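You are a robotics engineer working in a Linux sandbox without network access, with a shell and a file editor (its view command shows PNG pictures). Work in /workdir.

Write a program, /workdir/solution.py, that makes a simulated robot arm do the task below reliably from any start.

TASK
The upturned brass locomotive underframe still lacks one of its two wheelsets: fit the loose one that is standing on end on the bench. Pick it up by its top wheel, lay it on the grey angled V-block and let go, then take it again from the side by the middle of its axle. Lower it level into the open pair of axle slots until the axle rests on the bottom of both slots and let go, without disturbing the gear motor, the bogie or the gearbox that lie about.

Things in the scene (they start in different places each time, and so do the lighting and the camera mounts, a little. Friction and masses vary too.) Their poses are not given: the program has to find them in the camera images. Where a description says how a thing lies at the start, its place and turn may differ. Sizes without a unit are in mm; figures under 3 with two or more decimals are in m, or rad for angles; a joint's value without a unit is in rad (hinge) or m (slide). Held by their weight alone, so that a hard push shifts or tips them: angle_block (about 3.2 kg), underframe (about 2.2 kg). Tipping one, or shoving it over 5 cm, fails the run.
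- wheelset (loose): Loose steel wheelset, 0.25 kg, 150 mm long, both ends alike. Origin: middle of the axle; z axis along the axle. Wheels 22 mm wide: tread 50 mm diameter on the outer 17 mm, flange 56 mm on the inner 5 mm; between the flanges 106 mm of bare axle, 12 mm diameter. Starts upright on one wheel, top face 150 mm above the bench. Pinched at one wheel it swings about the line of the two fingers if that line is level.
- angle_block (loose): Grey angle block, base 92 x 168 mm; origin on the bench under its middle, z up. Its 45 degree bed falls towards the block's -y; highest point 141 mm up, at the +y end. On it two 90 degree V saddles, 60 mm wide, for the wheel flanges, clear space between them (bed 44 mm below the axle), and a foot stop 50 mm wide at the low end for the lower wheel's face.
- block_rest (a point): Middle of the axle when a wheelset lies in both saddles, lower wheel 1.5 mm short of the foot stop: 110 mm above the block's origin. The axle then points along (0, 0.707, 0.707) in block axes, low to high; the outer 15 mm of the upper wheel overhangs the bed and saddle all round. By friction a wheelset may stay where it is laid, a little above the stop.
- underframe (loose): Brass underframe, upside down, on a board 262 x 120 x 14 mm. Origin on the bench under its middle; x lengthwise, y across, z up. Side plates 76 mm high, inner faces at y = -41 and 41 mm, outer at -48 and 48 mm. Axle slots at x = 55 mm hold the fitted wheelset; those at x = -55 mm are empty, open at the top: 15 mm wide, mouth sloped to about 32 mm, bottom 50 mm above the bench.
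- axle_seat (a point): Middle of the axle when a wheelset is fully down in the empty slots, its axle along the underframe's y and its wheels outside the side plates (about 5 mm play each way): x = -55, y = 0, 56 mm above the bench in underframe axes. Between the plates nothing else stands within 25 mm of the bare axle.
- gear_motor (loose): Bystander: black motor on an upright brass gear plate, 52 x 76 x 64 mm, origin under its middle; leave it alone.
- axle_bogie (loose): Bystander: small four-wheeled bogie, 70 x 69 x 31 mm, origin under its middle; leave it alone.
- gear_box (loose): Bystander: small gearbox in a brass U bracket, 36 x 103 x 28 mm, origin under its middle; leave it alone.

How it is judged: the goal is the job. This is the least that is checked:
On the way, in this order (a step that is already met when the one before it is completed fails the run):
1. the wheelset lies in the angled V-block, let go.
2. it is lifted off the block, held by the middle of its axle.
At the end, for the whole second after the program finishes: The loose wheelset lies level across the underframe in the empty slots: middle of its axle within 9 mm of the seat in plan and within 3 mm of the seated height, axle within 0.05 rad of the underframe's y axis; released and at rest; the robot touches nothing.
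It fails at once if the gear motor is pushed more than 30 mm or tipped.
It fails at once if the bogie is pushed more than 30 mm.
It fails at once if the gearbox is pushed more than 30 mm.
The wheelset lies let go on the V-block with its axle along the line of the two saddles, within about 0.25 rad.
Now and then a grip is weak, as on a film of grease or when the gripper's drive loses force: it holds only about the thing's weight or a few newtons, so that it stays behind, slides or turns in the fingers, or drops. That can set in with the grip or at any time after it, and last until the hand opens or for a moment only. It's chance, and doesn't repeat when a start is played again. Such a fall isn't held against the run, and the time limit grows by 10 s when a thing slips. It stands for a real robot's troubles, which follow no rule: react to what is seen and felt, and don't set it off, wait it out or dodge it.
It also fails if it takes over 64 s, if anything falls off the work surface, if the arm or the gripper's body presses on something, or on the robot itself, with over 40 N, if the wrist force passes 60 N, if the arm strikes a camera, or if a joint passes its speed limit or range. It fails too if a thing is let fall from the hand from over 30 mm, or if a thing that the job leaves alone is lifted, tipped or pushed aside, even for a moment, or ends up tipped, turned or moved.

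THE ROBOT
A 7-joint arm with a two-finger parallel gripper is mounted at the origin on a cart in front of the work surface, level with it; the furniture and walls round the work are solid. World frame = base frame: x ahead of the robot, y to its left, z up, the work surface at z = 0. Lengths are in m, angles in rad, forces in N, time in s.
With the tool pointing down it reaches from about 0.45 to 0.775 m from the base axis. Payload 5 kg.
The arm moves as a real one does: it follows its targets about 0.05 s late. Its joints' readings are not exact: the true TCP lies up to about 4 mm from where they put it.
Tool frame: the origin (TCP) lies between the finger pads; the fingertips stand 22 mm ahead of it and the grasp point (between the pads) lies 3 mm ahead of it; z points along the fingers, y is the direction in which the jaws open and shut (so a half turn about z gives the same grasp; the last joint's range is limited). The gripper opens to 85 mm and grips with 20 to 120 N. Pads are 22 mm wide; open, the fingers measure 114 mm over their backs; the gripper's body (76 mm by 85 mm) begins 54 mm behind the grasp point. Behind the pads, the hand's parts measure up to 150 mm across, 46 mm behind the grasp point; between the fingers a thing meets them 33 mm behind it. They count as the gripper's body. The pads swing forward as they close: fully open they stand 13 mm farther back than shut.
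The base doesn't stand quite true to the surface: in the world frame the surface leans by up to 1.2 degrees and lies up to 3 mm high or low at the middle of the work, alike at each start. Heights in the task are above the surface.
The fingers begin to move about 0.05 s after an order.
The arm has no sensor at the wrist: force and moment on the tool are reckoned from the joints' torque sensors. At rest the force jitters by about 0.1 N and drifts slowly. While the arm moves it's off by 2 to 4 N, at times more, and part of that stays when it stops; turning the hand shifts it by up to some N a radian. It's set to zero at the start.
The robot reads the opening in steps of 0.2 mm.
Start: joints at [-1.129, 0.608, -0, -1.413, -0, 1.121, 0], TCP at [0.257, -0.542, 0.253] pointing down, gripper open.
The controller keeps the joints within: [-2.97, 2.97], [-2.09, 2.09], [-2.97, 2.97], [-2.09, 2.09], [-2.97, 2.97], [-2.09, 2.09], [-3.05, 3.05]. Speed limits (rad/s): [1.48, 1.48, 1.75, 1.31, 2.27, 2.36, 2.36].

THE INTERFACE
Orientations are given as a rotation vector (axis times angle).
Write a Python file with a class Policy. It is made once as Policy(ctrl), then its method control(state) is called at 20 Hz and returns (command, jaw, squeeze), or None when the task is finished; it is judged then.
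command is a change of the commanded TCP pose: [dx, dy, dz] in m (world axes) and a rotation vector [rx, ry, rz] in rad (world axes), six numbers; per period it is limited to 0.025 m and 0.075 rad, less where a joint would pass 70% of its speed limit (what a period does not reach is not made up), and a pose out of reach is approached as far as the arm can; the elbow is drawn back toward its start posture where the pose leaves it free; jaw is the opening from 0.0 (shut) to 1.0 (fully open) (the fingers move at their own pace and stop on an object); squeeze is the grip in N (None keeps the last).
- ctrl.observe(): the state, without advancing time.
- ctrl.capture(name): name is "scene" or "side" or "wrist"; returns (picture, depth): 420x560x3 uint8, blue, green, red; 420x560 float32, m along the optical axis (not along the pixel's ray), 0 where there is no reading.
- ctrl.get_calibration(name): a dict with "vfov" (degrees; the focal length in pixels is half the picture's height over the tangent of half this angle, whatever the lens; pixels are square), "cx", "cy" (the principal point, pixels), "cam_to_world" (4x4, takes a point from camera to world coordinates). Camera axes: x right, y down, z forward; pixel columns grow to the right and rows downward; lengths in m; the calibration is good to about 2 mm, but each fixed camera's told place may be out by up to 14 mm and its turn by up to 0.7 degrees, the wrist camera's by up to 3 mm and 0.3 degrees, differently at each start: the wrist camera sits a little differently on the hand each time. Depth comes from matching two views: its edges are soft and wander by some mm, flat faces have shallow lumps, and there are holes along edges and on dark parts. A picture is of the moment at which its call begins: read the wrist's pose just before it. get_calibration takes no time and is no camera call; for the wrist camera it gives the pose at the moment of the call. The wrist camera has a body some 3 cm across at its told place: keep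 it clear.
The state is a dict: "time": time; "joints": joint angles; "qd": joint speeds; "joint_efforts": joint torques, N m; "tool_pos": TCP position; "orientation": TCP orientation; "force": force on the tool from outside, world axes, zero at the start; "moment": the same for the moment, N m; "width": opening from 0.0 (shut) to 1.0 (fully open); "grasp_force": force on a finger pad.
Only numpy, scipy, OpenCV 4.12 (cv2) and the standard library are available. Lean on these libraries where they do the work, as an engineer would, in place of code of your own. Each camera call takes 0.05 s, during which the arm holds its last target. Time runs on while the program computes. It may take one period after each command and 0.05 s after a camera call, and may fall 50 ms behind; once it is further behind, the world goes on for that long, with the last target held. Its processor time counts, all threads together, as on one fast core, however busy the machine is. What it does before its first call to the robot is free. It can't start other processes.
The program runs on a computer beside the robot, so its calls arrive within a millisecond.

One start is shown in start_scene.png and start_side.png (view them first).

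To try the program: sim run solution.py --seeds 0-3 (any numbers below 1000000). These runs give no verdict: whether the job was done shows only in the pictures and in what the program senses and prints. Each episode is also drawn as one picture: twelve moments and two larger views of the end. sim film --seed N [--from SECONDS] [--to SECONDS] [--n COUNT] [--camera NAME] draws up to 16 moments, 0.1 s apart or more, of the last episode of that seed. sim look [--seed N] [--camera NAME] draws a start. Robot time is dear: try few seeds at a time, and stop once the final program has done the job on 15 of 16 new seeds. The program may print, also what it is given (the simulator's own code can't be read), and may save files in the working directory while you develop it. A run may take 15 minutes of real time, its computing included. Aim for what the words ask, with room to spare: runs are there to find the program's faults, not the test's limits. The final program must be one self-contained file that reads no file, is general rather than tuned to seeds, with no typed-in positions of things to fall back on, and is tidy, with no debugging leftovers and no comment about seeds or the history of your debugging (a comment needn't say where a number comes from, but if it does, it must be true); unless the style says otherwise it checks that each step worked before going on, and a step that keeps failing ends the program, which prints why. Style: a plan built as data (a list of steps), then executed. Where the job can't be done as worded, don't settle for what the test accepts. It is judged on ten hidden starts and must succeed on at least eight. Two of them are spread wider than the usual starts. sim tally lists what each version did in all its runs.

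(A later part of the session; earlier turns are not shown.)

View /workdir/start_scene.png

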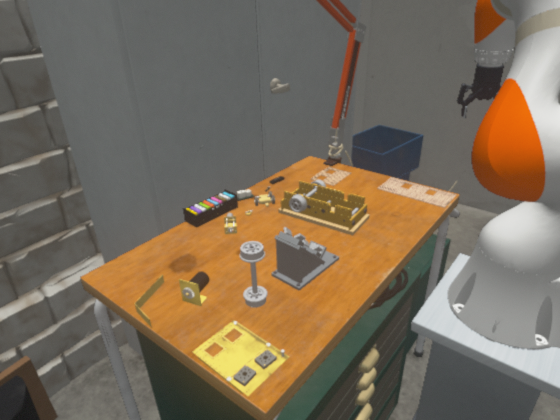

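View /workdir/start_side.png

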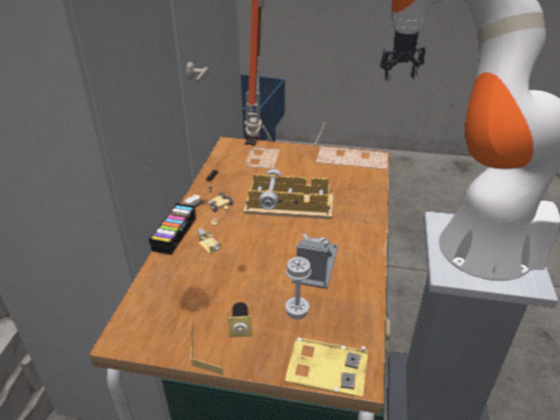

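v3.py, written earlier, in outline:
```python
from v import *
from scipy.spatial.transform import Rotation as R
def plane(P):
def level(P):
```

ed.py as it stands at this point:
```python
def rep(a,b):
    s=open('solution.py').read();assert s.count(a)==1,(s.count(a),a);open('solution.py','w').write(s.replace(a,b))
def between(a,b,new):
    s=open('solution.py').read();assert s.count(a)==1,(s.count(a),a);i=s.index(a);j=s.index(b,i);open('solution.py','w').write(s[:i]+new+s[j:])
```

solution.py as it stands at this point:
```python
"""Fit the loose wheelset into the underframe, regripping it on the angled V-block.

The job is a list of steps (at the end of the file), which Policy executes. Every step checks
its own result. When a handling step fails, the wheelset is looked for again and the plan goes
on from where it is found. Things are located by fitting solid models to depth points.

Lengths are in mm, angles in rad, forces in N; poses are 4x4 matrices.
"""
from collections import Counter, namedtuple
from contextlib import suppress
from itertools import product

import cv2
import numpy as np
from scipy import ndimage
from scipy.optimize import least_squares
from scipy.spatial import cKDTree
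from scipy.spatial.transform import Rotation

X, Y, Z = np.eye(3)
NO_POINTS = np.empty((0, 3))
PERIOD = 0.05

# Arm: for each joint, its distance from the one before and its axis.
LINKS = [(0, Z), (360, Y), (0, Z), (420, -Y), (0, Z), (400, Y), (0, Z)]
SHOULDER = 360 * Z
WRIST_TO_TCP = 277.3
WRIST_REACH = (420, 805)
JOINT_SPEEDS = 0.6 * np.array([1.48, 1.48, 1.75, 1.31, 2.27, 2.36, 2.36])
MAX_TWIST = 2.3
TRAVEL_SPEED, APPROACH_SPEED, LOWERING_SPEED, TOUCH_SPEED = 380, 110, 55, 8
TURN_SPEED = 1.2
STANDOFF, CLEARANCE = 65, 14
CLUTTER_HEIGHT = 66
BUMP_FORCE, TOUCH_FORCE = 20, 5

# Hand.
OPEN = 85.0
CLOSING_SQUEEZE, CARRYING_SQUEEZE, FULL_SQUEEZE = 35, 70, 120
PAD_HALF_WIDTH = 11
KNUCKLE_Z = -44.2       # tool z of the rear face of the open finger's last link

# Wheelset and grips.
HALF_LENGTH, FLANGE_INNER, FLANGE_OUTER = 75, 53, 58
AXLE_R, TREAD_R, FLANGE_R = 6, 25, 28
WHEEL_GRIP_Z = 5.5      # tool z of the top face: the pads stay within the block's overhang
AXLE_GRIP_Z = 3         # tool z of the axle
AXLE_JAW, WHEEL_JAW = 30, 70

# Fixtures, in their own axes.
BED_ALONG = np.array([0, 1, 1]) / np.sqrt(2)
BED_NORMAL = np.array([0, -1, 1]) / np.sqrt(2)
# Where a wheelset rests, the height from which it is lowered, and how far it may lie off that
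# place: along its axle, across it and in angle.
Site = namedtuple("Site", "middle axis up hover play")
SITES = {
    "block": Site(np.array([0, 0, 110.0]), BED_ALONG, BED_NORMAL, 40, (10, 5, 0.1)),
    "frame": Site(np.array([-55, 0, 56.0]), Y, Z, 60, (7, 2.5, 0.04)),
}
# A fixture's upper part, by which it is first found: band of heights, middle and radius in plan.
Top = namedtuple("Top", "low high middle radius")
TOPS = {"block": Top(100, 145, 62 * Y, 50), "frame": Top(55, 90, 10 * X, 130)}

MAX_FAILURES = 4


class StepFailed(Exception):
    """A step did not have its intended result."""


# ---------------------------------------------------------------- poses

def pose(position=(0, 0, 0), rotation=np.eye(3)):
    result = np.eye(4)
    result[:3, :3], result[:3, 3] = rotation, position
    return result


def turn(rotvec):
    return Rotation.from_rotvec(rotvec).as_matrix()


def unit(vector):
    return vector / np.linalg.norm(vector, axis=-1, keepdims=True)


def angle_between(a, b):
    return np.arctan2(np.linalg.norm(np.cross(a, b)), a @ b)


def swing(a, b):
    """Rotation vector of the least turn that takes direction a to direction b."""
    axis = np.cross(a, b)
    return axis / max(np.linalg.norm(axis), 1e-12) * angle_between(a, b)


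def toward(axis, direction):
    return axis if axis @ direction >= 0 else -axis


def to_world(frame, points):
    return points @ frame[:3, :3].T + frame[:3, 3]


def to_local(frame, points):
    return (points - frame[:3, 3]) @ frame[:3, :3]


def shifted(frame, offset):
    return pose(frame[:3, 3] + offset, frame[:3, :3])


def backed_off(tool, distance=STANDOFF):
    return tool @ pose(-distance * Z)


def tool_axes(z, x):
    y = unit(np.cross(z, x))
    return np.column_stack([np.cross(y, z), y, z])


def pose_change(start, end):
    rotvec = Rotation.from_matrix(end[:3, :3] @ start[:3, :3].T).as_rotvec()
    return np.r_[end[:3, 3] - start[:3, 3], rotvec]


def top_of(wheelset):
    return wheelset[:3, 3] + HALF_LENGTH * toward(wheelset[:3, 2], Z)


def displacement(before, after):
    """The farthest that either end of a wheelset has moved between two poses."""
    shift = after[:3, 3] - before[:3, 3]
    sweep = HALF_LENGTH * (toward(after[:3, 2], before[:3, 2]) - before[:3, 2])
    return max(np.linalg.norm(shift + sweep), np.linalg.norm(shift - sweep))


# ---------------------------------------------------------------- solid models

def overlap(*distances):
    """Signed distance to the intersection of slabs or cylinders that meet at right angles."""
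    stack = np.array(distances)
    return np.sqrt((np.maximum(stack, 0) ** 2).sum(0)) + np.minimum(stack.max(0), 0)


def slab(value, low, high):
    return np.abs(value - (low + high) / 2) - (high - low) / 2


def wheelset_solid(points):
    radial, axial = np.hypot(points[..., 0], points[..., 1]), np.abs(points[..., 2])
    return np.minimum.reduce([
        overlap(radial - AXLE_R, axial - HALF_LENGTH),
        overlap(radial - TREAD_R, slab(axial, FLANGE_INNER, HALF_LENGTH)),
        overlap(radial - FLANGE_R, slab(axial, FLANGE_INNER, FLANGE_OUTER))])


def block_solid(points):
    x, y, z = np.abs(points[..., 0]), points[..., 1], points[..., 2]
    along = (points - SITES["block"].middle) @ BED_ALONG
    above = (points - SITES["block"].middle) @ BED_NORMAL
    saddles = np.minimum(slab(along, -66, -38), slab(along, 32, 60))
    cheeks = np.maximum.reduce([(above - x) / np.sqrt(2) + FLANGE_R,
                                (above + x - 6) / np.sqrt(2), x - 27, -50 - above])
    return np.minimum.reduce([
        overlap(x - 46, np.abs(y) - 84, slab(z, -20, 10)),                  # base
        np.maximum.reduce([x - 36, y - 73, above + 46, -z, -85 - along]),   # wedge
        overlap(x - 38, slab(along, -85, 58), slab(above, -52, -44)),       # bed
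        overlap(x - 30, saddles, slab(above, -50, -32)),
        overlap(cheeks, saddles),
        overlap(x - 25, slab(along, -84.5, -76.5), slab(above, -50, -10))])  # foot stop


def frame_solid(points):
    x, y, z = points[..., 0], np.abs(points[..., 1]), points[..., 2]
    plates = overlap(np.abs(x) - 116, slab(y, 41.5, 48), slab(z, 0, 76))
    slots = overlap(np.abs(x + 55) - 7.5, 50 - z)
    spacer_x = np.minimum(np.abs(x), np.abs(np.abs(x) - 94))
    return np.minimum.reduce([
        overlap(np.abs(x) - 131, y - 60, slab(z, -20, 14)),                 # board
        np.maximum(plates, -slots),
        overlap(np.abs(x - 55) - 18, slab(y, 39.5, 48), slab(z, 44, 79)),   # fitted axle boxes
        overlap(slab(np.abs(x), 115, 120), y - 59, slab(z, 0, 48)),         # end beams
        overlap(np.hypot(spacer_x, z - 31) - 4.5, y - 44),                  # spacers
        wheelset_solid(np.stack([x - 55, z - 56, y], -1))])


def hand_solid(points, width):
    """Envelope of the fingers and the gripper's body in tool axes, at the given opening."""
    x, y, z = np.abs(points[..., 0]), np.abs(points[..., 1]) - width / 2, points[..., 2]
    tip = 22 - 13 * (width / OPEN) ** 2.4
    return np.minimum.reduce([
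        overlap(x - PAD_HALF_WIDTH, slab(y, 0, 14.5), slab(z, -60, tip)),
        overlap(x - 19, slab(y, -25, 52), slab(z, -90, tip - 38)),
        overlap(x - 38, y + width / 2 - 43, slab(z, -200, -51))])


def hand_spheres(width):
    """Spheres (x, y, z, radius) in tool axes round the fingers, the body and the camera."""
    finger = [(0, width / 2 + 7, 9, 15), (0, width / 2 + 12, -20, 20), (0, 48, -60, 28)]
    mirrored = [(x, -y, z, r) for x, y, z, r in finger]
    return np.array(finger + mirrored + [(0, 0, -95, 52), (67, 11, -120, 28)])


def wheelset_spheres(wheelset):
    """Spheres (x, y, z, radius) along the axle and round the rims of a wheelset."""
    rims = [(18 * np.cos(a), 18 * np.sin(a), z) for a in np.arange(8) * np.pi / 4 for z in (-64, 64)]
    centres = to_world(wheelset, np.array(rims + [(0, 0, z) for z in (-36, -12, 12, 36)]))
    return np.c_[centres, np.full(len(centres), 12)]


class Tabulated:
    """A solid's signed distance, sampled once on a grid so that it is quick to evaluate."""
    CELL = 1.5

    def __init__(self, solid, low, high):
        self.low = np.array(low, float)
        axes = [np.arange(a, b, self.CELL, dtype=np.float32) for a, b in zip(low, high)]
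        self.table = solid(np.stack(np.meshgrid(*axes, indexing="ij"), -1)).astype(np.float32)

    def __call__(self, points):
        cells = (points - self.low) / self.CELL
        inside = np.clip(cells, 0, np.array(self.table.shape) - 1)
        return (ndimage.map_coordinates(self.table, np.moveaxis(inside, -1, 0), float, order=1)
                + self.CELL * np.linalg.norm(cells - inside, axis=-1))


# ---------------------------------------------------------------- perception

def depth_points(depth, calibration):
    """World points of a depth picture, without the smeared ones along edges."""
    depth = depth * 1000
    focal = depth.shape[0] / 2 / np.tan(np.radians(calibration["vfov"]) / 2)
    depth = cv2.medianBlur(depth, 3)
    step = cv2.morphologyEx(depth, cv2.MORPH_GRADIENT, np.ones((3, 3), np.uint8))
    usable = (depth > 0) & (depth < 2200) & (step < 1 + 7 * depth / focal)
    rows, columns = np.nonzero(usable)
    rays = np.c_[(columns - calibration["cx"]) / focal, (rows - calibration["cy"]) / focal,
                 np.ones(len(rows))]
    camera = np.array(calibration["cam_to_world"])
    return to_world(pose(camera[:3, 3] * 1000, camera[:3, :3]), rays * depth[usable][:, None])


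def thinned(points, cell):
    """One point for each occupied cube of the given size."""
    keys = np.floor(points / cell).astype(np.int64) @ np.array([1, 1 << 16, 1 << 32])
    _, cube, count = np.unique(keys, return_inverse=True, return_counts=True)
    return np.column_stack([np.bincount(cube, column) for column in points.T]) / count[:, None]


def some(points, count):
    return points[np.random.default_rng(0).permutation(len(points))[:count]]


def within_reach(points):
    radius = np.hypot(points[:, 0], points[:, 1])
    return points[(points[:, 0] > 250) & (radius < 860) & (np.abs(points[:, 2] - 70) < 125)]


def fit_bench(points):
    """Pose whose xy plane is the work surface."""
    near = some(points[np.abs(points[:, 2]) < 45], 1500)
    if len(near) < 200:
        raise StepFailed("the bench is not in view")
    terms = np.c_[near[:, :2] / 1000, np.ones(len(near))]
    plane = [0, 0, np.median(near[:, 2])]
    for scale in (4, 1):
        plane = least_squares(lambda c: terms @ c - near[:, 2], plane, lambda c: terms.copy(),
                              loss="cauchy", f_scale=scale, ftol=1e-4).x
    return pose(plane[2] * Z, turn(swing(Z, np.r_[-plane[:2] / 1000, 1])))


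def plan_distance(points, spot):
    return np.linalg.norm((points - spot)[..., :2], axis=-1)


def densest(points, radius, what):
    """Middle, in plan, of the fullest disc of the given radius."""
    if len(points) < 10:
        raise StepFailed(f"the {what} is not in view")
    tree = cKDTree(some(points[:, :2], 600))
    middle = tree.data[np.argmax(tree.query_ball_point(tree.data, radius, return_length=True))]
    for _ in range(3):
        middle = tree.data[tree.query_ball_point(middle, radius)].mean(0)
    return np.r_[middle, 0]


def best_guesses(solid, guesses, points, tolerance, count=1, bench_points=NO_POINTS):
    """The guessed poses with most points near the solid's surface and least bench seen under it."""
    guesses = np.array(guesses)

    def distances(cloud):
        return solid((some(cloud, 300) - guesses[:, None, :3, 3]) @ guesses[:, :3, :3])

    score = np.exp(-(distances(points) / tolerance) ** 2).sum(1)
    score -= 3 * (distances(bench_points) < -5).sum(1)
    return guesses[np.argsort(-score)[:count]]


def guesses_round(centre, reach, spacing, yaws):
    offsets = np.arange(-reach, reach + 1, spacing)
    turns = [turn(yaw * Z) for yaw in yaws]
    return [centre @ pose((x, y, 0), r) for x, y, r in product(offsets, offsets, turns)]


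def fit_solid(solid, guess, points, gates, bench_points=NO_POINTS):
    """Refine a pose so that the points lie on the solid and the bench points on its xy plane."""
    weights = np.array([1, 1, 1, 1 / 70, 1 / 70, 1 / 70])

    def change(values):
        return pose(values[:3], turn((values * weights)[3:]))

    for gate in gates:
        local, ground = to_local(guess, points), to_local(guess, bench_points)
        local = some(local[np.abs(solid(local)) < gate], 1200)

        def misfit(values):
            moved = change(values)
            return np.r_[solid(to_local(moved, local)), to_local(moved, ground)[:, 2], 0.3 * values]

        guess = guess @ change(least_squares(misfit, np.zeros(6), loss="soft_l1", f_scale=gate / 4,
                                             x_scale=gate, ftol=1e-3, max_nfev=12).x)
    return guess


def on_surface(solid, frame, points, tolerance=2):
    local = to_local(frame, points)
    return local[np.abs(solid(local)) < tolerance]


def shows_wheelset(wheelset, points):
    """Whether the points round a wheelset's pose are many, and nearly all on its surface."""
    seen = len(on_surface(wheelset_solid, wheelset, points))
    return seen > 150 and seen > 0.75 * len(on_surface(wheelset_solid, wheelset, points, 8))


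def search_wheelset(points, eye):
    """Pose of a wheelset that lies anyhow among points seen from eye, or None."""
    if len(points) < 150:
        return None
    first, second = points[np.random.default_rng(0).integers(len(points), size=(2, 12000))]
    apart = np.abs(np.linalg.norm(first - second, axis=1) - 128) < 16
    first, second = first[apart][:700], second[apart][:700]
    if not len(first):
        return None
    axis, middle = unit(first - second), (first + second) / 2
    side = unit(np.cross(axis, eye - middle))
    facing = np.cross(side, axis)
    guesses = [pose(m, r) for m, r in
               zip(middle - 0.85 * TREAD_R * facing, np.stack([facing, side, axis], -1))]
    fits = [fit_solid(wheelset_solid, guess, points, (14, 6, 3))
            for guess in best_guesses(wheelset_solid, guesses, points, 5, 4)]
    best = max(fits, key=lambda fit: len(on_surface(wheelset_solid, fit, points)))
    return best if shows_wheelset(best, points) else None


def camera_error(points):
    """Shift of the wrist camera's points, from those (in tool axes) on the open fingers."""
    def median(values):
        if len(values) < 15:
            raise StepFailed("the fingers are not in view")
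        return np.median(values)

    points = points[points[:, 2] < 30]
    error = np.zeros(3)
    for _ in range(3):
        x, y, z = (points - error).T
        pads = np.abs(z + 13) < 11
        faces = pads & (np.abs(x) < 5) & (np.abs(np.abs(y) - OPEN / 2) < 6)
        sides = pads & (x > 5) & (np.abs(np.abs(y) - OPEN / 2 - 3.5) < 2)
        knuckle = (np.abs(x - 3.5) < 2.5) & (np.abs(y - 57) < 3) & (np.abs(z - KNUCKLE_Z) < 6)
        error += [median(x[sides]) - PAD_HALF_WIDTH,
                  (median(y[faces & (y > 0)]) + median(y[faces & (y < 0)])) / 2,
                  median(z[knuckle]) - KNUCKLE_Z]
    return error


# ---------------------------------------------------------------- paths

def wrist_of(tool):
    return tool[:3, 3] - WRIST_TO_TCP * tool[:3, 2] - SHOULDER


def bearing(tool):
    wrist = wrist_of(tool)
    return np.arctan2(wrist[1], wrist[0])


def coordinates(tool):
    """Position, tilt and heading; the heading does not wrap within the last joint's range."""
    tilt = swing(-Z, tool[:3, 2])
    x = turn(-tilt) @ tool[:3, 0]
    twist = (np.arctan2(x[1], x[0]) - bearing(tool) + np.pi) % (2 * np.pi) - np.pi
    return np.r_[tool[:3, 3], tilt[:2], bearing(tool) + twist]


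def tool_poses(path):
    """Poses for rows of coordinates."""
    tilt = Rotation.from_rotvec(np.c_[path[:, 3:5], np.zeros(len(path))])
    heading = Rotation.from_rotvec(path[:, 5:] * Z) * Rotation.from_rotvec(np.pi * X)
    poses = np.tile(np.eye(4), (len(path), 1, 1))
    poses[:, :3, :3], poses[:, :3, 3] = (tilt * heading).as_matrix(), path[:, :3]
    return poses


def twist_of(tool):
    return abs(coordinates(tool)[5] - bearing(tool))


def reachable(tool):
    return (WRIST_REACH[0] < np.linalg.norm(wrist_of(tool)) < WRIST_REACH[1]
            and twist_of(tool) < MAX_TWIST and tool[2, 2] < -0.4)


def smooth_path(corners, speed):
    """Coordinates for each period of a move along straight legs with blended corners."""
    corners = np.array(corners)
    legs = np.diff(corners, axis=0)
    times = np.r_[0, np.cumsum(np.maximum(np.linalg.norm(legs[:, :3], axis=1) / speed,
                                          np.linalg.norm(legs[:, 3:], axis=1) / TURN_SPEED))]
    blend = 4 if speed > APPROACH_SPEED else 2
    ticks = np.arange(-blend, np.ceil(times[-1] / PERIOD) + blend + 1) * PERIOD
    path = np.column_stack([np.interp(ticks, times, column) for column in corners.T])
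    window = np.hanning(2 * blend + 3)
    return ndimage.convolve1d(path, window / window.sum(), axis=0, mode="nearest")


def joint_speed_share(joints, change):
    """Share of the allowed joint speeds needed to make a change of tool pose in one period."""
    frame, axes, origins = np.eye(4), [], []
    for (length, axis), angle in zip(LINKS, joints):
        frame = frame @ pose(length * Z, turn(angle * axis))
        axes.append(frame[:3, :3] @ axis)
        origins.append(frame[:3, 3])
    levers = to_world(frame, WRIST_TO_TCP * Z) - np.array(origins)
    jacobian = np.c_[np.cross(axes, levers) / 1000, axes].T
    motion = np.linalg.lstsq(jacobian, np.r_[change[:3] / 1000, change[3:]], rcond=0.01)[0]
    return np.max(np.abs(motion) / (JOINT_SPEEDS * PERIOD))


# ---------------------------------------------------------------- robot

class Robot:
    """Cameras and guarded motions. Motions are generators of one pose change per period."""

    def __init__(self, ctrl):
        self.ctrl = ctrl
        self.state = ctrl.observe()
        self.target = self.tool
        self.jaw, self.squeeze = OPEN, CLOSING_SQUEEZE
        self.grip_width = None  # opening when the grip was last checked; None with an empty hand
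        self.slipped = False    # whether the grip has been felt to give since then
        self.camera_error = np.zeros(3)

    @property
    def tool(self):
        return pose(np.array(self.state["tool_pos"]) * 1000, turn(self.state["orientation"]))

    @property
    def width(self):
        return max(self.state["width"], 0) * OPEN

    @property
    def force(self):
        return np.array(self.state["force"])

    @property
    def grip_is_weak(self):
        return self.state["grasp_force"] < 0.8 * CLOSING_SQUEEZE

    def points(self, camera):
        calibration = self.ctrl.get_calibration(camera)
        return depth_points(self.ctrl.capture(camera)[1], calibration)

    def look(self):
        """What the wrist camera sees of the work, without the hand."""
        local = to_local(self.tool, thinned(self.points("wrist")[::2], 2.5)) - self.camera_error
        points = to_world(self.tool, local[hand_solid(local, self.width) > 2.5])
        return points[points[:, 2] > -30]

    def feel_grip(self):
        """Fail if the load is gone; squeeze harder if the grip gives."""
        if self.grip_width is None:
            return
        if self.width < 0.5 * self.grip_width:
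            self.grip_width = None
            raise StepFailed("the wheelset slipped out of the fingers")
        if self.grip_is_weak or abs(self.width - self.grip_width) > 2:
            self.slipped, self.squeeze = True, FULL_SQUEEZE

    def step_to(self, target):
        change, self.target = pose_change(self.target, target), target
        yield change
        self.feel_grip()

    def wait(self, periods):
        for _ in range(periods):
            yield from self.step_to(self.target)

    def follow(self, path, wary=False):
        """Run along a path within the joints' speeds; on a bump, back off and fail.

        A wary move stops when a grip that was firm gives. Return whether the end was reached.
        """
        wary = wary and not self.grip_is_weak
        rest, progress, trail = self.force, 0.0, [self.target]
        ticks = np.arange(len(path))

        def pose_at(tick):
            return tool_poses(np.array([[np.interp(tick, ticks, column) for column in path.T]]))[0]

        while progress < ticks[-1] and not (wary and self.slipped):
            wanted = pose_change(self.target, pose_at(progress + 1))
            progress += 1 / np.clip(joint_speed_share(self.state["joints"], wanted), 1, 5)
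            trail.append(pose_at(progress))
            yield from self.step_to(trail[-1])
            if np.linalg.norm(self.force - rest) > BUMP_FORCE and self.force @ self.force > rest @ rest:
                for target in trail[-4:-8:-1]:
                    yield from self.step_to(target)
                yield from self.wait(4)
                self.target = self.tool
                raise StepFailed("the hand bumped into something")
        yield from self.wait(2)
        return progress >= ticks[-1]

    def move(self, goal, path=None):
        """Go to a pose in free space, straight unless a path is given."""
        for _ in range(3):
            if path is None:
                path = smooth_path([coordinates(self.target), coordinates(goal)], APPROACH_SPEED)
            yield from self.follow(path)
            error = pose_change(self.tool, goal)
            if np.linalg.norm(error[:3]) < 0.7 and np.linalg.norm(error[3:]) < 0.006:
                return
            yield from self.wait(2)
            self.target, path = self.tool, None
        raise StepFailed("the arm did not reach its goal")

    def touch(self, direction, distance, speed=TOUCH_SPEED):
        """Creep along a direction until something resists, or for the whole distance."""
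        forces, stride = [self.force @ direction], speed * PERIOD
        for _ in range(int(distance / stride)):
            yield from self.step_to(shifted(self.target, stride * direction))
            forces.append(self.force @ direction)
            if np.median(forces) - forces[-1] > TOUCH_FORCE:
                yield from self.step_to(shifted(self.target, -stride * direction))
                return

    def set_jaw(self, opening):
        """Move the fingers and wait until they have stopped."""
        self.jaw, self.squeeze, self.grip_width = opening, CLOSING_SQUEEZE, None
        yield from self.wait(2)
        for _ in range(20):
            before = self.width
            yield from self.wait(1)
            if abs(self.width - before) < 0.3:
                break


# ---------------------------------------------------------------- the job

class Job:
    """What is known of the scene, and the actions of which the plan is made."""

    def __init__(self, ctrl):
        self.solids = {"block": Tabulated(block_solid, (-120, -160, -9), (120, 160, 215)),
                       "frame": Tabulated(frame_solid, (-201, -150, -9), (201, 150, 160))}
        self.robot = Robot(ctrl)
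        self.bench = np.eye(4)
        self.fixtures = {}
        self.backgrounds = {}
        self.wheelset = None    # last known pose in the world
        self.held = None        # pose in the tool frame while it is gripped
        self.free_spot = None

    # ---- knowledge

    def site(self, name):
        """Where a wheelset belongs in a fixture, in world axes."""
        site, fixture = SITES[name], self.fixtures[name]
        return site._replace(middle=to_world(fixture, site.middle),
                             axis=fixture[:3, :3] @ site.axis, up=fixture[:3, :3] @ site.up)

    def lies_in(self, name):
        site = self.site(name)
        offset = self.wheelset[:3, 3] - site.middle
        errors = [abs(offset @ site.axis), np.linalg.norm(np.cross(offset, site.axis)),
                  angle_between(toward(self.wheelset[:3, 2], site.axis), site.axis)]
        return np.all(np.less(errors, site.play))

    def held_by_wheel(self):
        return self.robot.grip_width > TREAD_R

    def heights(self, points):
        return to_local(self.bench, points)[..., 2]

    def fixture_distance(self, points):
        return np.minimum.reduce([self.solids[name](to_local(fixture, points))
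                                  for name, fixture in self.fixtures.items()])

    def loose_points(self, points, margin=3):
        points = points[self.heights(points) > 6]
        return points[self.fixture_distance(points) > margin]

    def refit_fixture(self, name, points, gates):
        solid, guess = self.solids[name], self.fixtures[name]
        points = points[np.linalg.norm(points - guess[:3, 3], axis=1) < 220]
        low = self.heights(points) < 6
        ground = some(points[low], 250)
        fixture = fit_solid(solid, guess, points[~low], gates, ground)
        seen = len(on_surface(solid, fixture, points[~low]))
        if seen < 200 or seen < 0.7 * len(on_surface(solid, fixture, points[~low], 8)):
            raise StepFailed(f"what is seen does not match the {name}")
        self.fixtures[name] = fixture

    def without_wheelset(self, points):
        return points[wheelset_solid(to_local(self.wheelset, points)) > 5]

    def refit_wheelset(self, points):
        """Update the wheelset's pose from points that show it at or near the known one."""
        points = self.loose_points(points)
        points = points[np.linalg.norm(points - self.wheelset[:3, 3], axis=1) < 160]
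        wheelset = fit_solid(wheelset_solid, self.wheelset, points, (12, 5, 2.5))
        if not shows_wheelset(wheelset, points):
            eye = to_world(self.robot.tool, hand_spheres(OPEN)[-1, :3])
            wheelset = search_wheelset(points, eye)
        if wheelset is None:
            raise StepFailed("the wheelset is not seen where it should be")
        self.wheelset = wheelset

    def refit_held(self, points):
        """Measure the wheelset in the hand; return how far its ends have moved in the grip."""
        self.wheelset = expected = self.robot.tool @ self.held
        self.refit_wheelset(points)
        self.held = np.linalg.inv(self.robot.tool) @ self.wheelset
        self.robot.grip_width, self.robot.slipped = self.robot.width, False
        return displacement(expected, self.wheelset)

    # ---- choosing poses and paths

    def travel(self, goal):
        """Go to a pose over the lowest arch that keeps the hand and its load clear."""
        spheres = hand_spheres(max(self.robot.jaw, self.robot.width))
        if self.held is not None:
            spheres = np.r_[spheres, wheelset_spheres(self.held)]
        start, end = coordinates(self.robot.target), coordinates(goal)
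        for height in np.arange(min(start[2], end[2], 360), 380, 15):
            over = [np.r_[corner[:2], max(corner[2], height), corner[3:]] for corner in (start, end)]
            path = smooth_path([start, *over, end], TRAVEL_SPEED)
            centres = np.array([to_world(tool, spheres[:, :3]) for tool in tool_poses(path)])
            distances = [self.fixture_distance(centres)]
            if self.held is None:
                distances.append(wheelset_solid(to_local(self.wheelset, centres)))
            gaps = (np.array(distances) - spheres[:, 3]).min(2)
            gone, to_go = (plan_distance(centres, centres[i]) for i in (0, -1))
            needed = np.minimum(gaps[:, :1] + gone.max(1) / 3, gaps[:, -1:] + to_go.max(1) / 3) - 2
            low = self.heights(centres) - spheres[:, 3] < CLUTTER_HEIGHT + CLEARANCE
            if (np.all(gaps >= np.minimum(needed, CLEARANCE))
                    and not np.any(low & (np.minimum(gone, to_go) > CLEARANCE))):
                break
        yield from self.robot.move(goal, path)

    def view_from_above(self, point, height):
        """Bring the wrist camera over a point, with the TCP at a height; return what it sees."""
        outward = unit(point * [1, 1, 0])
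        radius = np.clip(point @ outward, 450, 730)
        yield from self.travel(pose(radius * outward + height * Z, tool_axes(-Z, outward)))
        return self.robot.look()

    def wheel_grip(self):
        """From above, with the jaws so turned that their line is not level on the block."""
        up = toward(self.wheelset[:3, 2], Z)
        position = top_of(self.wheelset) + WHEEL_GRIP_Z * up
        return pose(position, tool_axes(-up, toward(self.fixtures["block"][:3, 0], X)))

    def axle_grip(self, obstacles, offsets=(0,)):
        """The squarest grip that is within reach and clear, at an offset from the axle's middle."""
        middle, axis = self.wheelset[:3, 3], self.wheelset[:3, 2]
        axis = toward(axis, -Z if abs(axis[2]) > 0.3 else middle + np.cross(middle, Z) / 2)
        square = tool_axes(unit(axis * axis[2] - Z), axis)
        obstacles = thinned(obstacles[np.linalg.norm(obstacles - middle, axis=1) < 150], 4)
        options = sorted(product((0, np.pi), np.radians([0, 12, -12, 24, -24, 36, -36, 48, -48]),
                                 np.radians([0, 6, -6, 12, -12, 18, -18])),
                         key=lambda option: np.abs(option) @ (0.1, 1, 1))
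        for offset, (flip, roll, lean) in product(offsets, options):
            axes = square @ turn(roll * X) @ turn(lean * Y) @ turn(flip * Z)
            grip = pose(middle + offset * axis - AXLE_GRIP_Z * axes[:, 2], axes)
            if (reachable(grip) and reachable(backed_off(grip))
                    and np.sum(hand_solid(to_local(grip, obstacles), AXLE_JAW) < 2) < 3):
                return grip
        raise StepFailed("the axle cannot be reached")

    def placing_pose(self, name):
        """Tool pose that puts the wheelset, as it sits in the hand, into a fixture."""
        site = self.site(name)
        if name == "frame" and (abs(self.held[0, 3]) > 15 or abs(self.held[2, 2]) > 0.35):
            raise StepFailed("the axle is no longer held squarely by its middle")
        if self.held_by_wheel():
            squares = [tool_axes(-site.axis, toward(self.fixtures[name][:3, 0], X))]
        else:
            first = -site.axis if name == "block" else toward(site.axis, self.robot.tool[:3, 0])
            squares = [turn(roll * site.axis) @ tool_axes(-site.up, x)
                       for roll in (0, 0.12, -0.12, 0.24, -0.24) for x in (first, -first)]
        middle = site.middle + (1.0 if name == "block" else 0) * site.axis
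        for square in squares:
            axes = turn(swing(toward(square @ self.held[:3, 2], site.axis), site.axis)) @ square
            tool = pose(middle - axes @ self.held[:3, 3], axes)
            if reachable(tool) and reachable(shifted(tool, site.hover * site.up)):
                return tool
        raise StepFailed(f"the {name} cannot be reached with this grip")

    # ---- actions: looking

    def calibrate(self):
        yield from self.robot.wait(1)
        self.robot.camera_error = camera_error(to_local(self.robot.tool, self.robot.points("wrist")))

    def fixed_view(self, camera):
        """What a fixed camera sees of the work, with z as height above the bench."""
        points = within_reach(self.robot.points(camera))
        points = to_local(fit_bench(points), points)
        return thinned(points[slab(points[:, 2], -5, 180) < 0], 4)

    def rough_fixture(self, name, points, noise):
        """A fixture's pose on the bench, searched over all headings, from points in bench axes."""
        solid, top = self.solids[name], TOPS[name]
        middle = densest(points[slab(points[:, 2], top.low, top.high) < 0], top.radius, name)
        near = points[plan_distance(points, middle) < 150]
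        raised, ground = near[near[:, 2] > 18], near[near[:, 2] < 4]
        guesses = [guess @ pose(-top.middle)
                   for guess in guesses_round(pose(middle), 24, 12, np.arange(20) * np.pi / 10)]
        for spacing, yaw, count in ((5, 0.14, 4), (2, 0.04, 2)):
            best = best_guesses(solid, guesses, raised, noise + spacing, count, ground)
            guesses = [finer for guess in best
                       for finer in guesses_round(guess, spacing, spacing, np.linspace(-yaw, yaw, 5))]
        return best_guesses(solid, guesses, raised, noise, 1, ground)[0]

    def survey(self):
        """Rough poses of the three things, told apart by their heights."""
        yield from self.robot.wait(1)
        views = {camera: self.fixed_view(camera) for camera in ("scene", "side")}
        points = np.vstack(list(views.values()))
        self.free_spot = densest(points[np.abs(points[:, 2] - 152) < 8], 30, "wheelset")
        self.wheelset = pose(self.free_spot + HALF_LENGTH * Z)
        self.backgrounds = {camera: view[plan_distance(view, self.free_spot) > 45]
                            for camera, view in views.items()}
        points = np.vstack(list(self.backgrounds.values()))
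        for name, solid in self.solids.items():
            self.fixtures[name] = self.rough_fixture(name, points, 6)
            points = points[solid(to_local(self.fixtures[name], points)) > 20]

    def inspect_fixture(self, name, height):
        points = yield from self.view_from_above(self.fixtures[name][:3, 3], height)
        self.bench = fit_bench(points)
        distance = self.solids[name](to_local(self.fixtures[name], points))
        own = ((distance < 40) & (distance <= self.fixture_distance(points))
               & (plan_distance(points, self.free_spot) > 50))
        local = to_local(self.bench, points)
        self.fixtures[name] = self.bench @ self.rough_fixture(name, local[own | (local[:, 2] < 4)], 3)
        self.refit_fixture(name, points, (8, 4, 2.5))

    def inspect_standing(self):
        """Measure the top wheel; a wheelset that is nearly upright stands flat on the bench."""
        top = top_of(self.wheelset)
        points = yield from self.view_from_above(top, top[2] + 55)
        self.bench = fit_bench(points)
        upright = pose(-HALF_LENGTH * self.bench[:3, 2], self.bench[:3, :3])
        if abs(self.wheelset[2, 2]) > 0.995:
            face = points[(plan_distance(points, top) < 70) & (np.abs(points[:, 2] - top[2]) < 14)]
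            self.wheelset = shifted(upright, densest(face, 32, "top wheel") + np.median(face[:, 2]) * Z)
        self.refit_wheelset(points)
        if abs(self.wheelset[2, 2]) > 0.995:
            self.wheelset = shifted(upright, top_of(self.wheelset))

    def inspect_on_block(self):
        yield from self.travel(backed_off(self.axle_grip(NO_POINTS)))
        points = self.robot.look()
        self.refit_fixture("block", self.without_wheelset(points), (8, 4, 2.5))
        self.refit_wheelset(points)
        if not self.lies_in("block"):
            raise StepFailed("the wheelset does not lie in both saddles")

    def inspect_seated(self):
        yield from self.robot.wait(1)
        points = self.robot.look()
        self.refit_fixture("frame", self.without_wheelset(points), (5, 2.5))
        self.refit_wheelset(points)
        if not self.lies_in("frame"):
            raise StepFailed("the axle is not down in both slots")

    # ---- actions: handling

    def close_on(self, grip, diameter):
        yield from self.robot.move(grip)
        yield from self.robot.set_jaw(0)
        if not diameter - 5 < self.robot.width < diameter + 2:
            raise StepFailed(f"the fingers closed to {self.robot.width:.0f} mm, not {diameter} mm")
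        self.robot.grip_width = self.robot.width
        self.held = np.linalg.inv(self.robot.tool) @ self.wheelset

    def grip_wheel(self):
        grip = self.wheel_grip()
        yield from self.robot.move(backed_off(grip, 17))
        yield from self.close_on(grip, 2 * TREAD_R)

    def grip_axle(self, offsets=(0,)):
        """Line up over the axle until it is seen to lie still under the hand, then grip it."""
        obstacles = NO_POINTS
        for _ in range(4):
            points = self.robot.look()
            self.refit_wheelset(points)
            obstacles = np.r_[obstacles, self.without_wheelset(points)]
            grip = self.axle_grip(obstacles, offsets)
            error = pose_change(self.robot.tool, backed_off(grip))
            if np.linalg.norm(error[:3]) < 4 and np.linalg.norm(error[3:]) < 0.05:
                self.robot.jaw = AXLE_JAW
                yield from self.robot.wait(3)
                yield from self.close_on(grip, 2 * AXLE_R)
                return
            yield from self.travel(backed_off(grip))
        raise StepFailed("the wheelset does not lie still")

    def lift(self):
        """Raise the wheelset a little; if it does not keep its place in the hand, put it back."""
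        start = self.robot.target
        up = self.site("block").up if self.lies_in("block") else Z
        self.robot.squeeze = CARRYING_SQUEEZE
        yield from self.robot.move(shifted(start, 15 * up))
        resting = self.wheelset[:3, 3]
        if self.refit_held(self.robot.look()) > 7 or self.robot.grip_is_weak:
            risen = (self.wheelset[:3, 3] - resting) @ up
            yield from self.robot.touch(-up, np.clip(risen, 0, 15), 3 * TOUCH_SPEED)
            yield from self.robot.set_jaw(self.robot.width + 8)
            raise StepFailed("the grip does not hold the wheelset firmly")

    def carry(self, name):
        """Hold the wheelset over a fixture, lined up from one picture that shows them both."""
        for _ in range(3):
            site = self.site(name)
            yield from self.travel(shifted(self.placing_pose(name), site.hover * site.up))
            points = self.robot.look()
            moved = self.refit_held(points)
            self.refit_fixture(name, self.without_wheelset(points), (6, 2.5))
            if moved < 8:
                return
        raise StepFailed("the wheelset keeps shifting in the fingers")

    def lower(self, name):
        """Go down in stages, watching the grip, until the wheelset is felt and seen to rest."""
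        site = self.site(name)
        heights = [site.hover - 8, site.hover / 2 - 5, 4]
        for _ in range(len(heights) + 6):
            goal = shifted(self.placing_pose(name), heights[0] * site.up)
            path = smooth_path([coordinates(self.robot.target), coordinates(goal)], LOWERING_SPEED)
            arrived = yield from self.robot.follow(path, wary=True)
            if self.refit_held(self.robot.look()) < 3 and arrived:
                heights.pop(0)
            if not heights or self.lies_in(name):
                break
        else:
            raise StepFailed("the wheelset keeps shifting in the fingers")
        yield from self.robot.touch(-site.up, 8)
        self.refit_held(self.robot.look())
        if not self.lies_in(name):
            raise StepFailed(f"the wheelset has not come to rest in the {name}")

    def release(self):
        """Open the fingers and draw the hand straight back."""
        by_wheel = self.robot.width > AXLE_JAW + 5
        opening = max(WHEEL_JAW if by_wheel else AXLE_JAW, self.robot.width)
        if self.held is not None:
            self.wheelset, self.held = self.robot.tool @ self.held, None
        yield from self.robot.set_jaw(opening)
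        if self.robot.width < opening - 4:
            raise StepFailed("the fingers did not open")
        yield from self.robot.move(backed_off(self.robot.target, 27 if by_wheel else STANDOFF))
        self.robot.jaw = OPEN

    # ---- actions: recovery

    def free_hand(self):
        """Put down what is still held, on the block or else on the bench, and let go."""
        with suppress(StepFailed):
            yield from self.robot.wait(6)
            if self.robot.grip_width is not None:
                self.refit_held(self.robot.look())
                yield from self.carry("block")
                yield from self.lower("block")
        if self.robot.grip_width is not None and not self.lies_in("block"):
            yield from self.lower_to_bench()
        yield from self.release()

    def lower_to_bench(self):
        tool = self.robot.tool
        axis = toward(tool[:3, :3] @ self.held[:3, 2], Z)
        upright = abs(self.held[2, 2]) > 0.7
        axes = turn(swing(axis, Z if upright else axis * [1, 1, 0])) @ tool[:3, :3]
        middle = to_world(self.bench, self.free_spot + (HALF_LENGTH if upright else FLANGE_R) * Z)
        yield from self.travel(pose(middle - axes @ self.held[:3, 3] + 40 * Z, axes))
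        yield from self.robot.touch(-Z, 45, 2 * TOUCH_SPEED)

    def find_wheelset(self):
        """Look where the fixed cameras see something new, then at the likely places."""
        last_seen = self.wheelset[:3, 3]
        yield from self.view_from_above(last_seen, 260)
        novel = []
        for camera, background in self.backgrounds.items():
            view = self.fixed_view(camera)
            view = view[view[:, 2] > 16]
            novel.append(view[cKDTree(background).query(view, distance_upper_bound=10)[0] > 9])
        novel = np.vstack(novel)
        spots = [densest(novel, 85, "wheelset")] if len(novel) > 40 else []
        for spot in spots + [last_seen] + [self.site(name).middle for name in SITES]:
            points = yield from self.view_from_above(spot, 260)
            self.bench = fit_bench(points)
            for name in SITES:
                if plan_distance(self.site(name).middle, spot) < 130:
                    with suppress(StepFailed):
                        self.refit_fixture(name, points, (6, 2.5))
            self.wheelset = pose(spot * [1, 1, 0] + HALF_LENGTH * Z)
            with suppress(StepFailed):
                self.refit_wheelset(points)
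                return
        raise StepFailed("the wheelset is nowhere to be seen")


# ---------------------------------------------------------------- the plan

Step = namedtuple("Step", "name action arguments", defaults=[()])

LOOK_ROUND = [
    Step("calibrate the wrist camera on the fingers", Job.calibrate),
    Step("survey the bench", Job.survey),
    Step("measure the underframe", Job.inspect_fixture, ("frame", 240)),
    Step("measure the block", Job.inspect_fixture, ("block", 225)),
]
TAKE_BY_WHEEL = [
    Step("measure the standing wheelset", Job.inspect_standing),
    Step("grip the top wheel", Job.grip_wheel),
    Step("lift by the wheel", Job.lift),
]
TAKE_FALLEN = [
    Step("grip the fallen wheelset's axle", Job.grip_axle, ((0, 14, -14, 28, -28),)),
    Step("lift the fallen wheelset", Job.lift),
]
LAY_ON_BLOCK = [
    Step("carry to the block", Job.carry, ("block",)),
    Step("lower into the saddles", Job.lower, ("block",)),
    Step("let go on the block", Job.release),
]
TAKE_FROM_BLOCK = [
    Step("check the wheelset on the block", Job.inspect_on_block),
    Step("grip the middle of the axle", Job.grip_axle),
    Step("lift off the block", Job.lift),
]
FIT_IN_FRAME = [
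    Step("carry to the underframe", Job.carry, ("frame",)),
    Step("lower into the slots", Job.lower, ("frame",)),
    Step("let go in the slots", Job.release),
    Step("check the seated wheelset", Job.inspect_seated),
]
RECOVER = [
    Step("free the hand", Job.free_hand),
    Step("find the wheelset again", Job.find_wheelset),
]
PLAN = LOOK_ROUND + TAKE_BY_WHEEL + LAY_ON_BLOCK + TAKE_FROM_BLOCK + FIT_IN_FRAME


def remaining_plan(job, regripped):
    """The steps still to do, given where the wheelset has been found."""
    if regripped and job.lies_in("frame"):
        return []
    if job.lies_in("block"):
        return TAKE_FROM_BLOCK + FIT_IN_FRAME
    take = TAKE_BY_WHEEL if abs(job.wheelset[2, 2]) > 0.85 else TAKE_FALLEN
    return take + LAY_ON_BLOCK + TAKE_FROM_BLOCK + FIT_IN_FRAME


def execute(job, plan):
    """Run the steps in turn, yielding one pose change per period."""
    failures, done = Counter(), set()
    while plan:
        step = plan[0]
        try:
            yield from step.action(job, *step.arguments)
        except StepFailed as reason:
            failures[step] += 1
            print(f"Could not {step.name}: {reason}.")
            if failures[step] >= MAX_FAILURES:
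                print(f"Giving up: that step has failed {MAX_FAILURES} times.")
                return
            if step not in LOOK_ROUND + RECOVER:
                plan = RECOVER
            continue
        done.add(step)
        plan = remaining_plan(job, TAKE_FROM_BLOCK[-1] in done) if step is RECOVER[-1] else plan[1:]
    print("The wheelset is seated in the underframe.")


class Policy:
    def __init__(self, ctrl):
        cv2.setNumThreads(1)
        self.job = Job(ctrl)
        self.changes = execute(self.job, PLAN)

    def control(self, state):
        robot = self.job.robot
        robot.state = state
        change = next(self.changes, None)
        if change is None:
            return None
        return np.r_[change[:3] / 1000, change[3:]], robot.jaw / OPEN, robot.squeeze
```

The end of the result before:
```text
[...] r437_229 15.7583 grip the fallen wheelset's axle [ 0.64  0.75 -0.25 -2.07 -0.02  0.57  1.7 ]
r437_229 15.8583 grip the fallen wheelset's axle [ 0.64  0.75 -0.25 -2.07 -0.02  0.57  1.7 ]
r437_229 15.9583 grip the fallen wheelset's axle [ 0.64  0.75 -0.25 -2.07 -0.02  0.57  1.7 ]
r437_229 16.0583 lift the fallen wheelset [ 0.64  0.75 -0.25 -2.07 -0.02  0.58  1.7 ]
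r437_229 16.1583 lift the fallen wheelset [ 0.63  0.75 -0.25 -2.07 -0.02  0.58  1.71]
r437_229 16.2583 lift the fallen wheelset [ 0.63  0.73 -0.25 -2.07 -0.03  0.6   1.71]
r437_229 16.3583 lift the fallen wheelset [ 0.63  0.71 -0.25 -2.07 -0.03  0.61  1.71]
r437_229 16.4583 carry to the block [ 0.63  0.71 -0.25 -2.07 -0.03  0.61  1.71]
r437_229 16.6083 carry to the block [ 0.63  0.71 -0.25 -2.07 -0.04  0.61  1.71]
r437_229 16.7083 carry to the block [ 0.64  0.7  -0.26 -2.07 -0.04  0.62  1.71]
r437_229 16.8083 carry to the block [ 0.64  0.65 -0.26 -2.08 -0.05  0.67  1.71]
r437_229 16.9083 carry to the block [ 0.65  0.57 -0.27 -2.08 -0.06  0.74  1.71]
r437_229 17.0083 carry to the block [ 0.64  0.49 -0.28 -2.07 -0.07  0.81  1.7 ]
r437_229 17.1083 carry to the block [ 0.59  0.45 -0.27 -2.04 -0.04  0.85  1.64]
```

```bash
cd /workdir; cat > v5.py <<'E'
import pickle,numpy as np,solution as S,cv2
from v3 import scat
class C:
    def observe(s): return s.v[1]
    def get_calibration(s,n): return s.v[2]
    def capture(s,n): return s.v[3:5]
c=C();L,V=pickle.load(open('d/r564_285.pkl','rb'));c.v=V[0];J=S.Job(c)
def use(v):
    c.v=v;k=v[5];J.robot.state=v[1];J.fixtures=dict(k['fixtures']);J.bench=k['bench'];J.wheelset=k['wheelset'];J.held=k['held'];J.robot.camera_error=k['err'];return J.robot.look()
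if __name__=='__main__':
  ims=[]
  for v in V:
    n=v[5]['now'][0]
    if n in('lift by the wheel','grip the middle of the axle','lift off the block'):
        P=use(v);W=J.wheelset if J.held is None else J.robot.tool@J.held
        Q=S.to_local(W,J.loose_points(P));ims.append(scat(np.hypot(Q[:,0],Q[:,1]),Q[:,2],(np.arctan2(Q[:,1],Q[:,0])+3.14)/6.28,(0,50),(-90,90),7))
  cv2.imwrite('a.png',np.hstack(ims))
E
python3 v5.py
```

View /workdir/a.png

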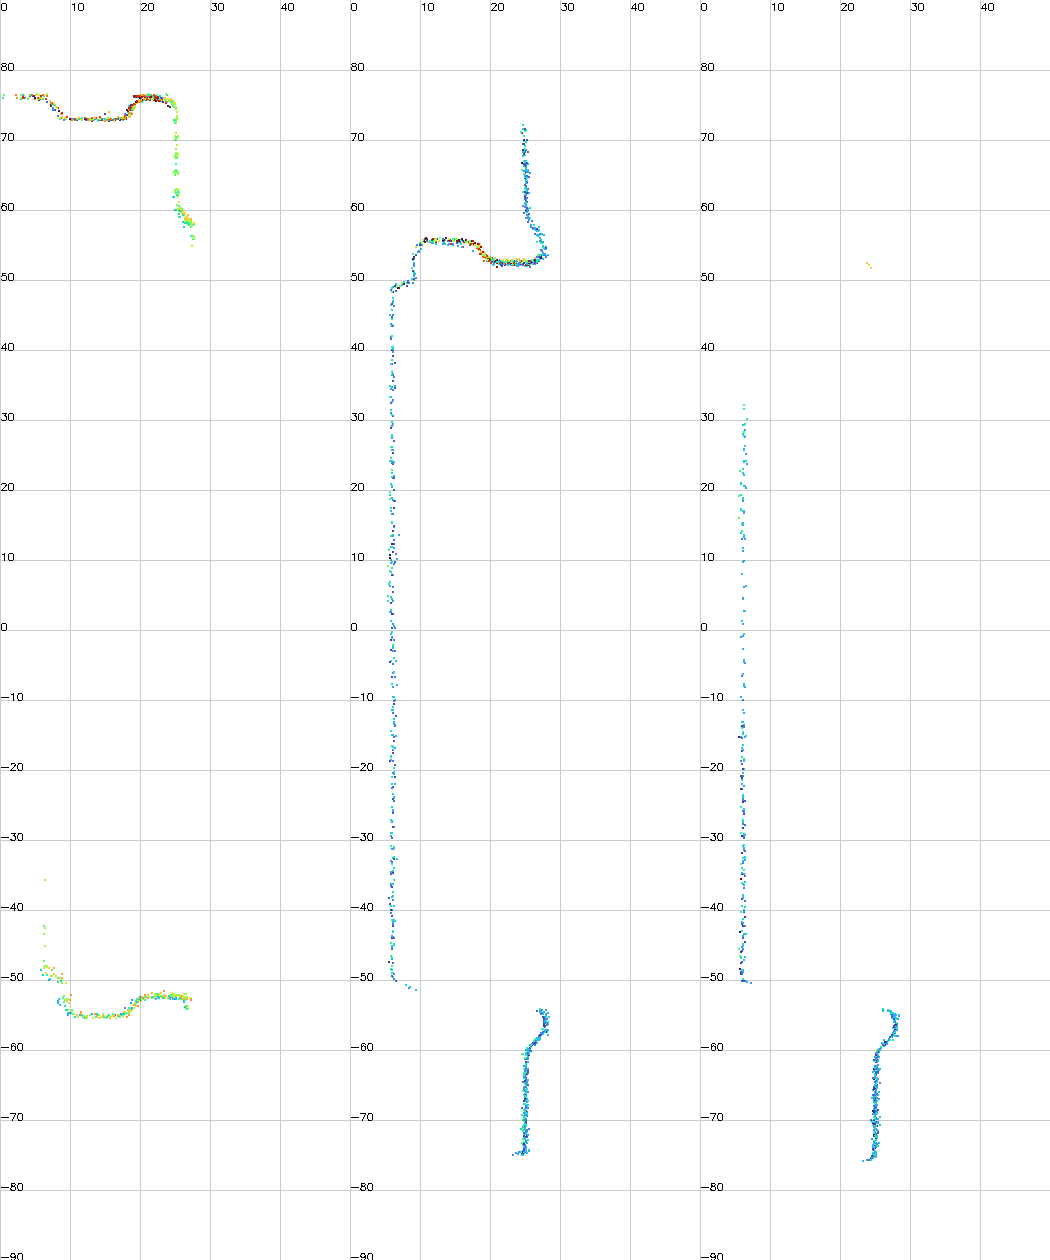

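```bash
cd /workdir; python3 - <<'E'
from ed import *
between('        overlap(radial - TREAD_R','\n\ndef block_solid','''        overlap(radial - 9, slab(axial, 50, 73)),                           # hub
        overlap(radial - 22, slab(axial, 56, 72)),                          # recessed web
        overlap(slab(radial, 18.7, TREAD_R), slab(axial, FLANGE_INNER, HALF_LENGTH)),
        overlap(slab(radial, 18.7, FLANGE_R), slab(axial, FLANGE_INNER, FLANGE_OUTER))])
''')
rep('WRIST_REACH = (420, 805)','WRIST_REACH = (426, 805)')
rep('def joint_speed_share','''def elbow_safe(path):
    """A path pushed outward wherever it would fold the elbow too far."""
    wrists = wrist_of(tool_poses(path))
    radius = np.hypot(wrists[:, 0], wrists[:, 1])
    least = np.sqrt(np.maximum(WRIST_REACH[0] ** 2 - wrists[:, 2] ** 2, 0))
    push = wrists[:, :2] * np.maximum(least / radius - 1, 0)[:, None]
    return np.c_[path[:, :2] + push, path[:, 2:]]


def joint_speed_share''')
rep('tool[:3, 3] - WRIST_TO_TCP * tool[:3, 2]','tool[..., :3, 3] - WRIST_TO_TCP * tool[..., :3, 2]')
rep('path = smooth_path([start, *over, end], TRAVEL_SPEED)','path = elbow_safe(smooth_path([start, *over, end], TRAVEL_SPEED))')
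between('        start = self.robot.target\n        up =','            raise StepFailed("the grip does not','''        up = self.site("block").up if self.lies_in("block") else Z
        resting, depth = self.wheelset[:3, 3], self.held[2, 3]
        self.robot.squeeze = CARRYING_SQUEEZE
        yield from self.robot.move(shifted(self.robot.target, TRIAL_LIFT * up))
        moved = self.refit_held(self.robot.look())
        if moved > 7 or self.held[2, 3] - depth > 3.5 or self.robot.grip_is_weak:
            risen = np.clip((self.wheelset[:3, 3] - resting) @ up, 0, TRIAL_LIFT)
            yield from self.robot.touch(-up, risen, 3 * TOUCH_SPEED)
            yield from self.robot.set_jaw(self.robot.width + 10)
''')
rep('STANDOFF, CLEARANCE = 65, 14','STANDOFF, CLEARANCE, TRIAL_LIFT = 65, 14, 19')
E
python3 - <<'E'
from v5 import *
np.set_printoptions(precision=1,suppress=True)
for v in V:
    if v[0]=='wrist' and v[5]['held'] is not None:
        P=use(v);J.refit_held(P);Q=J.loose_points(P);print(v[5]['now'][0],J.held[:3,3],np.degrees(J.held[:3,2]),[len(S.on_surface(S.wheelset_solid,J.wheelset,Q,t)) for t in(1,2,8)])
        # start from wrong beliefs, as after a slip
        H=J.held;res=[]
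        for d,r in [((0,0,-8),0),((10,0,0),0),((-10,0,0),0),((22,0,0),0),((-22,0,0),0),((40,0,0),0),((-40,0,0),0),((0,0,0),.3),((0,0,0),-.3),((30,0,0),.8)]:
            J.held=S.pose(d,S.turn(r*S.Y))@H
            try: J.refit_held(P);res.append(round(float(S.displacement(H,J.held)),1))
            except S.StepFailed: res.append('X')
        print('    ',res)
E
```

```text
lift by the wheel [-0.1 -0.3 79.8] [  0.1   0.2 -57.3] [884, 904, 904]
     [0.0, 0.0, 0.0, 8.0, 0.0, 0.0, 0.0, 19.8, 0.0, 0.0]
carry to the block [ 0.1 -0.5 79.8] [ -0.    0.3 -57.3] [985, 1007, 1007]
     [0.1, 0.0, 0.1, 11.0, 0.0, 0.0, 0.1, 0.0, 0.1, 0.0]
lower into the saddles [ 0.1 -0.5 79.8] [ -0.    0.2 -57.3] [998, 1023, 1023]
     [0.1, 0.0, 0.1, 0.0, 0.0, 0.1, 0.1, 18.7, 0.1, 0.1]
lower into the saddles [ 0.1 -0.6 79.8] [ -0.    0.3 -57.3] [1003, 1025, 1025]
     [0.0, 0.0, 0.0, 0.3, 0.0, 0.0, 0.0, 19.0, 0.0, 0.0]
lower into the saddles [ 0.1 -0.5 79.8] [ -0.    0.3 -57.3] [995, 1017, 1017]
     [0.0, 0.0, 0.0, 0.0, 0.0, 0.0, 0.0, 0.0, 0.0, 0.0]
lower into the saddles [ 1.5 -0.3 79.8] [ -1.2   0.1 -57.3] [1021, 1040, 1040]
     [0.0, 0.0, 0.0, 12.8, 0.1, 0.0, 0.0, 18.8, 0.0, 0.0]
lift off the block [0.9 0.1 2.9] [-57.3   0.1  -0.2] [610, 610, 610]
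     [0.0, 0.0, 0.0, 5.1, 0.0, 39.8, 0.0, 0.0, 0.0, 0.0]
```

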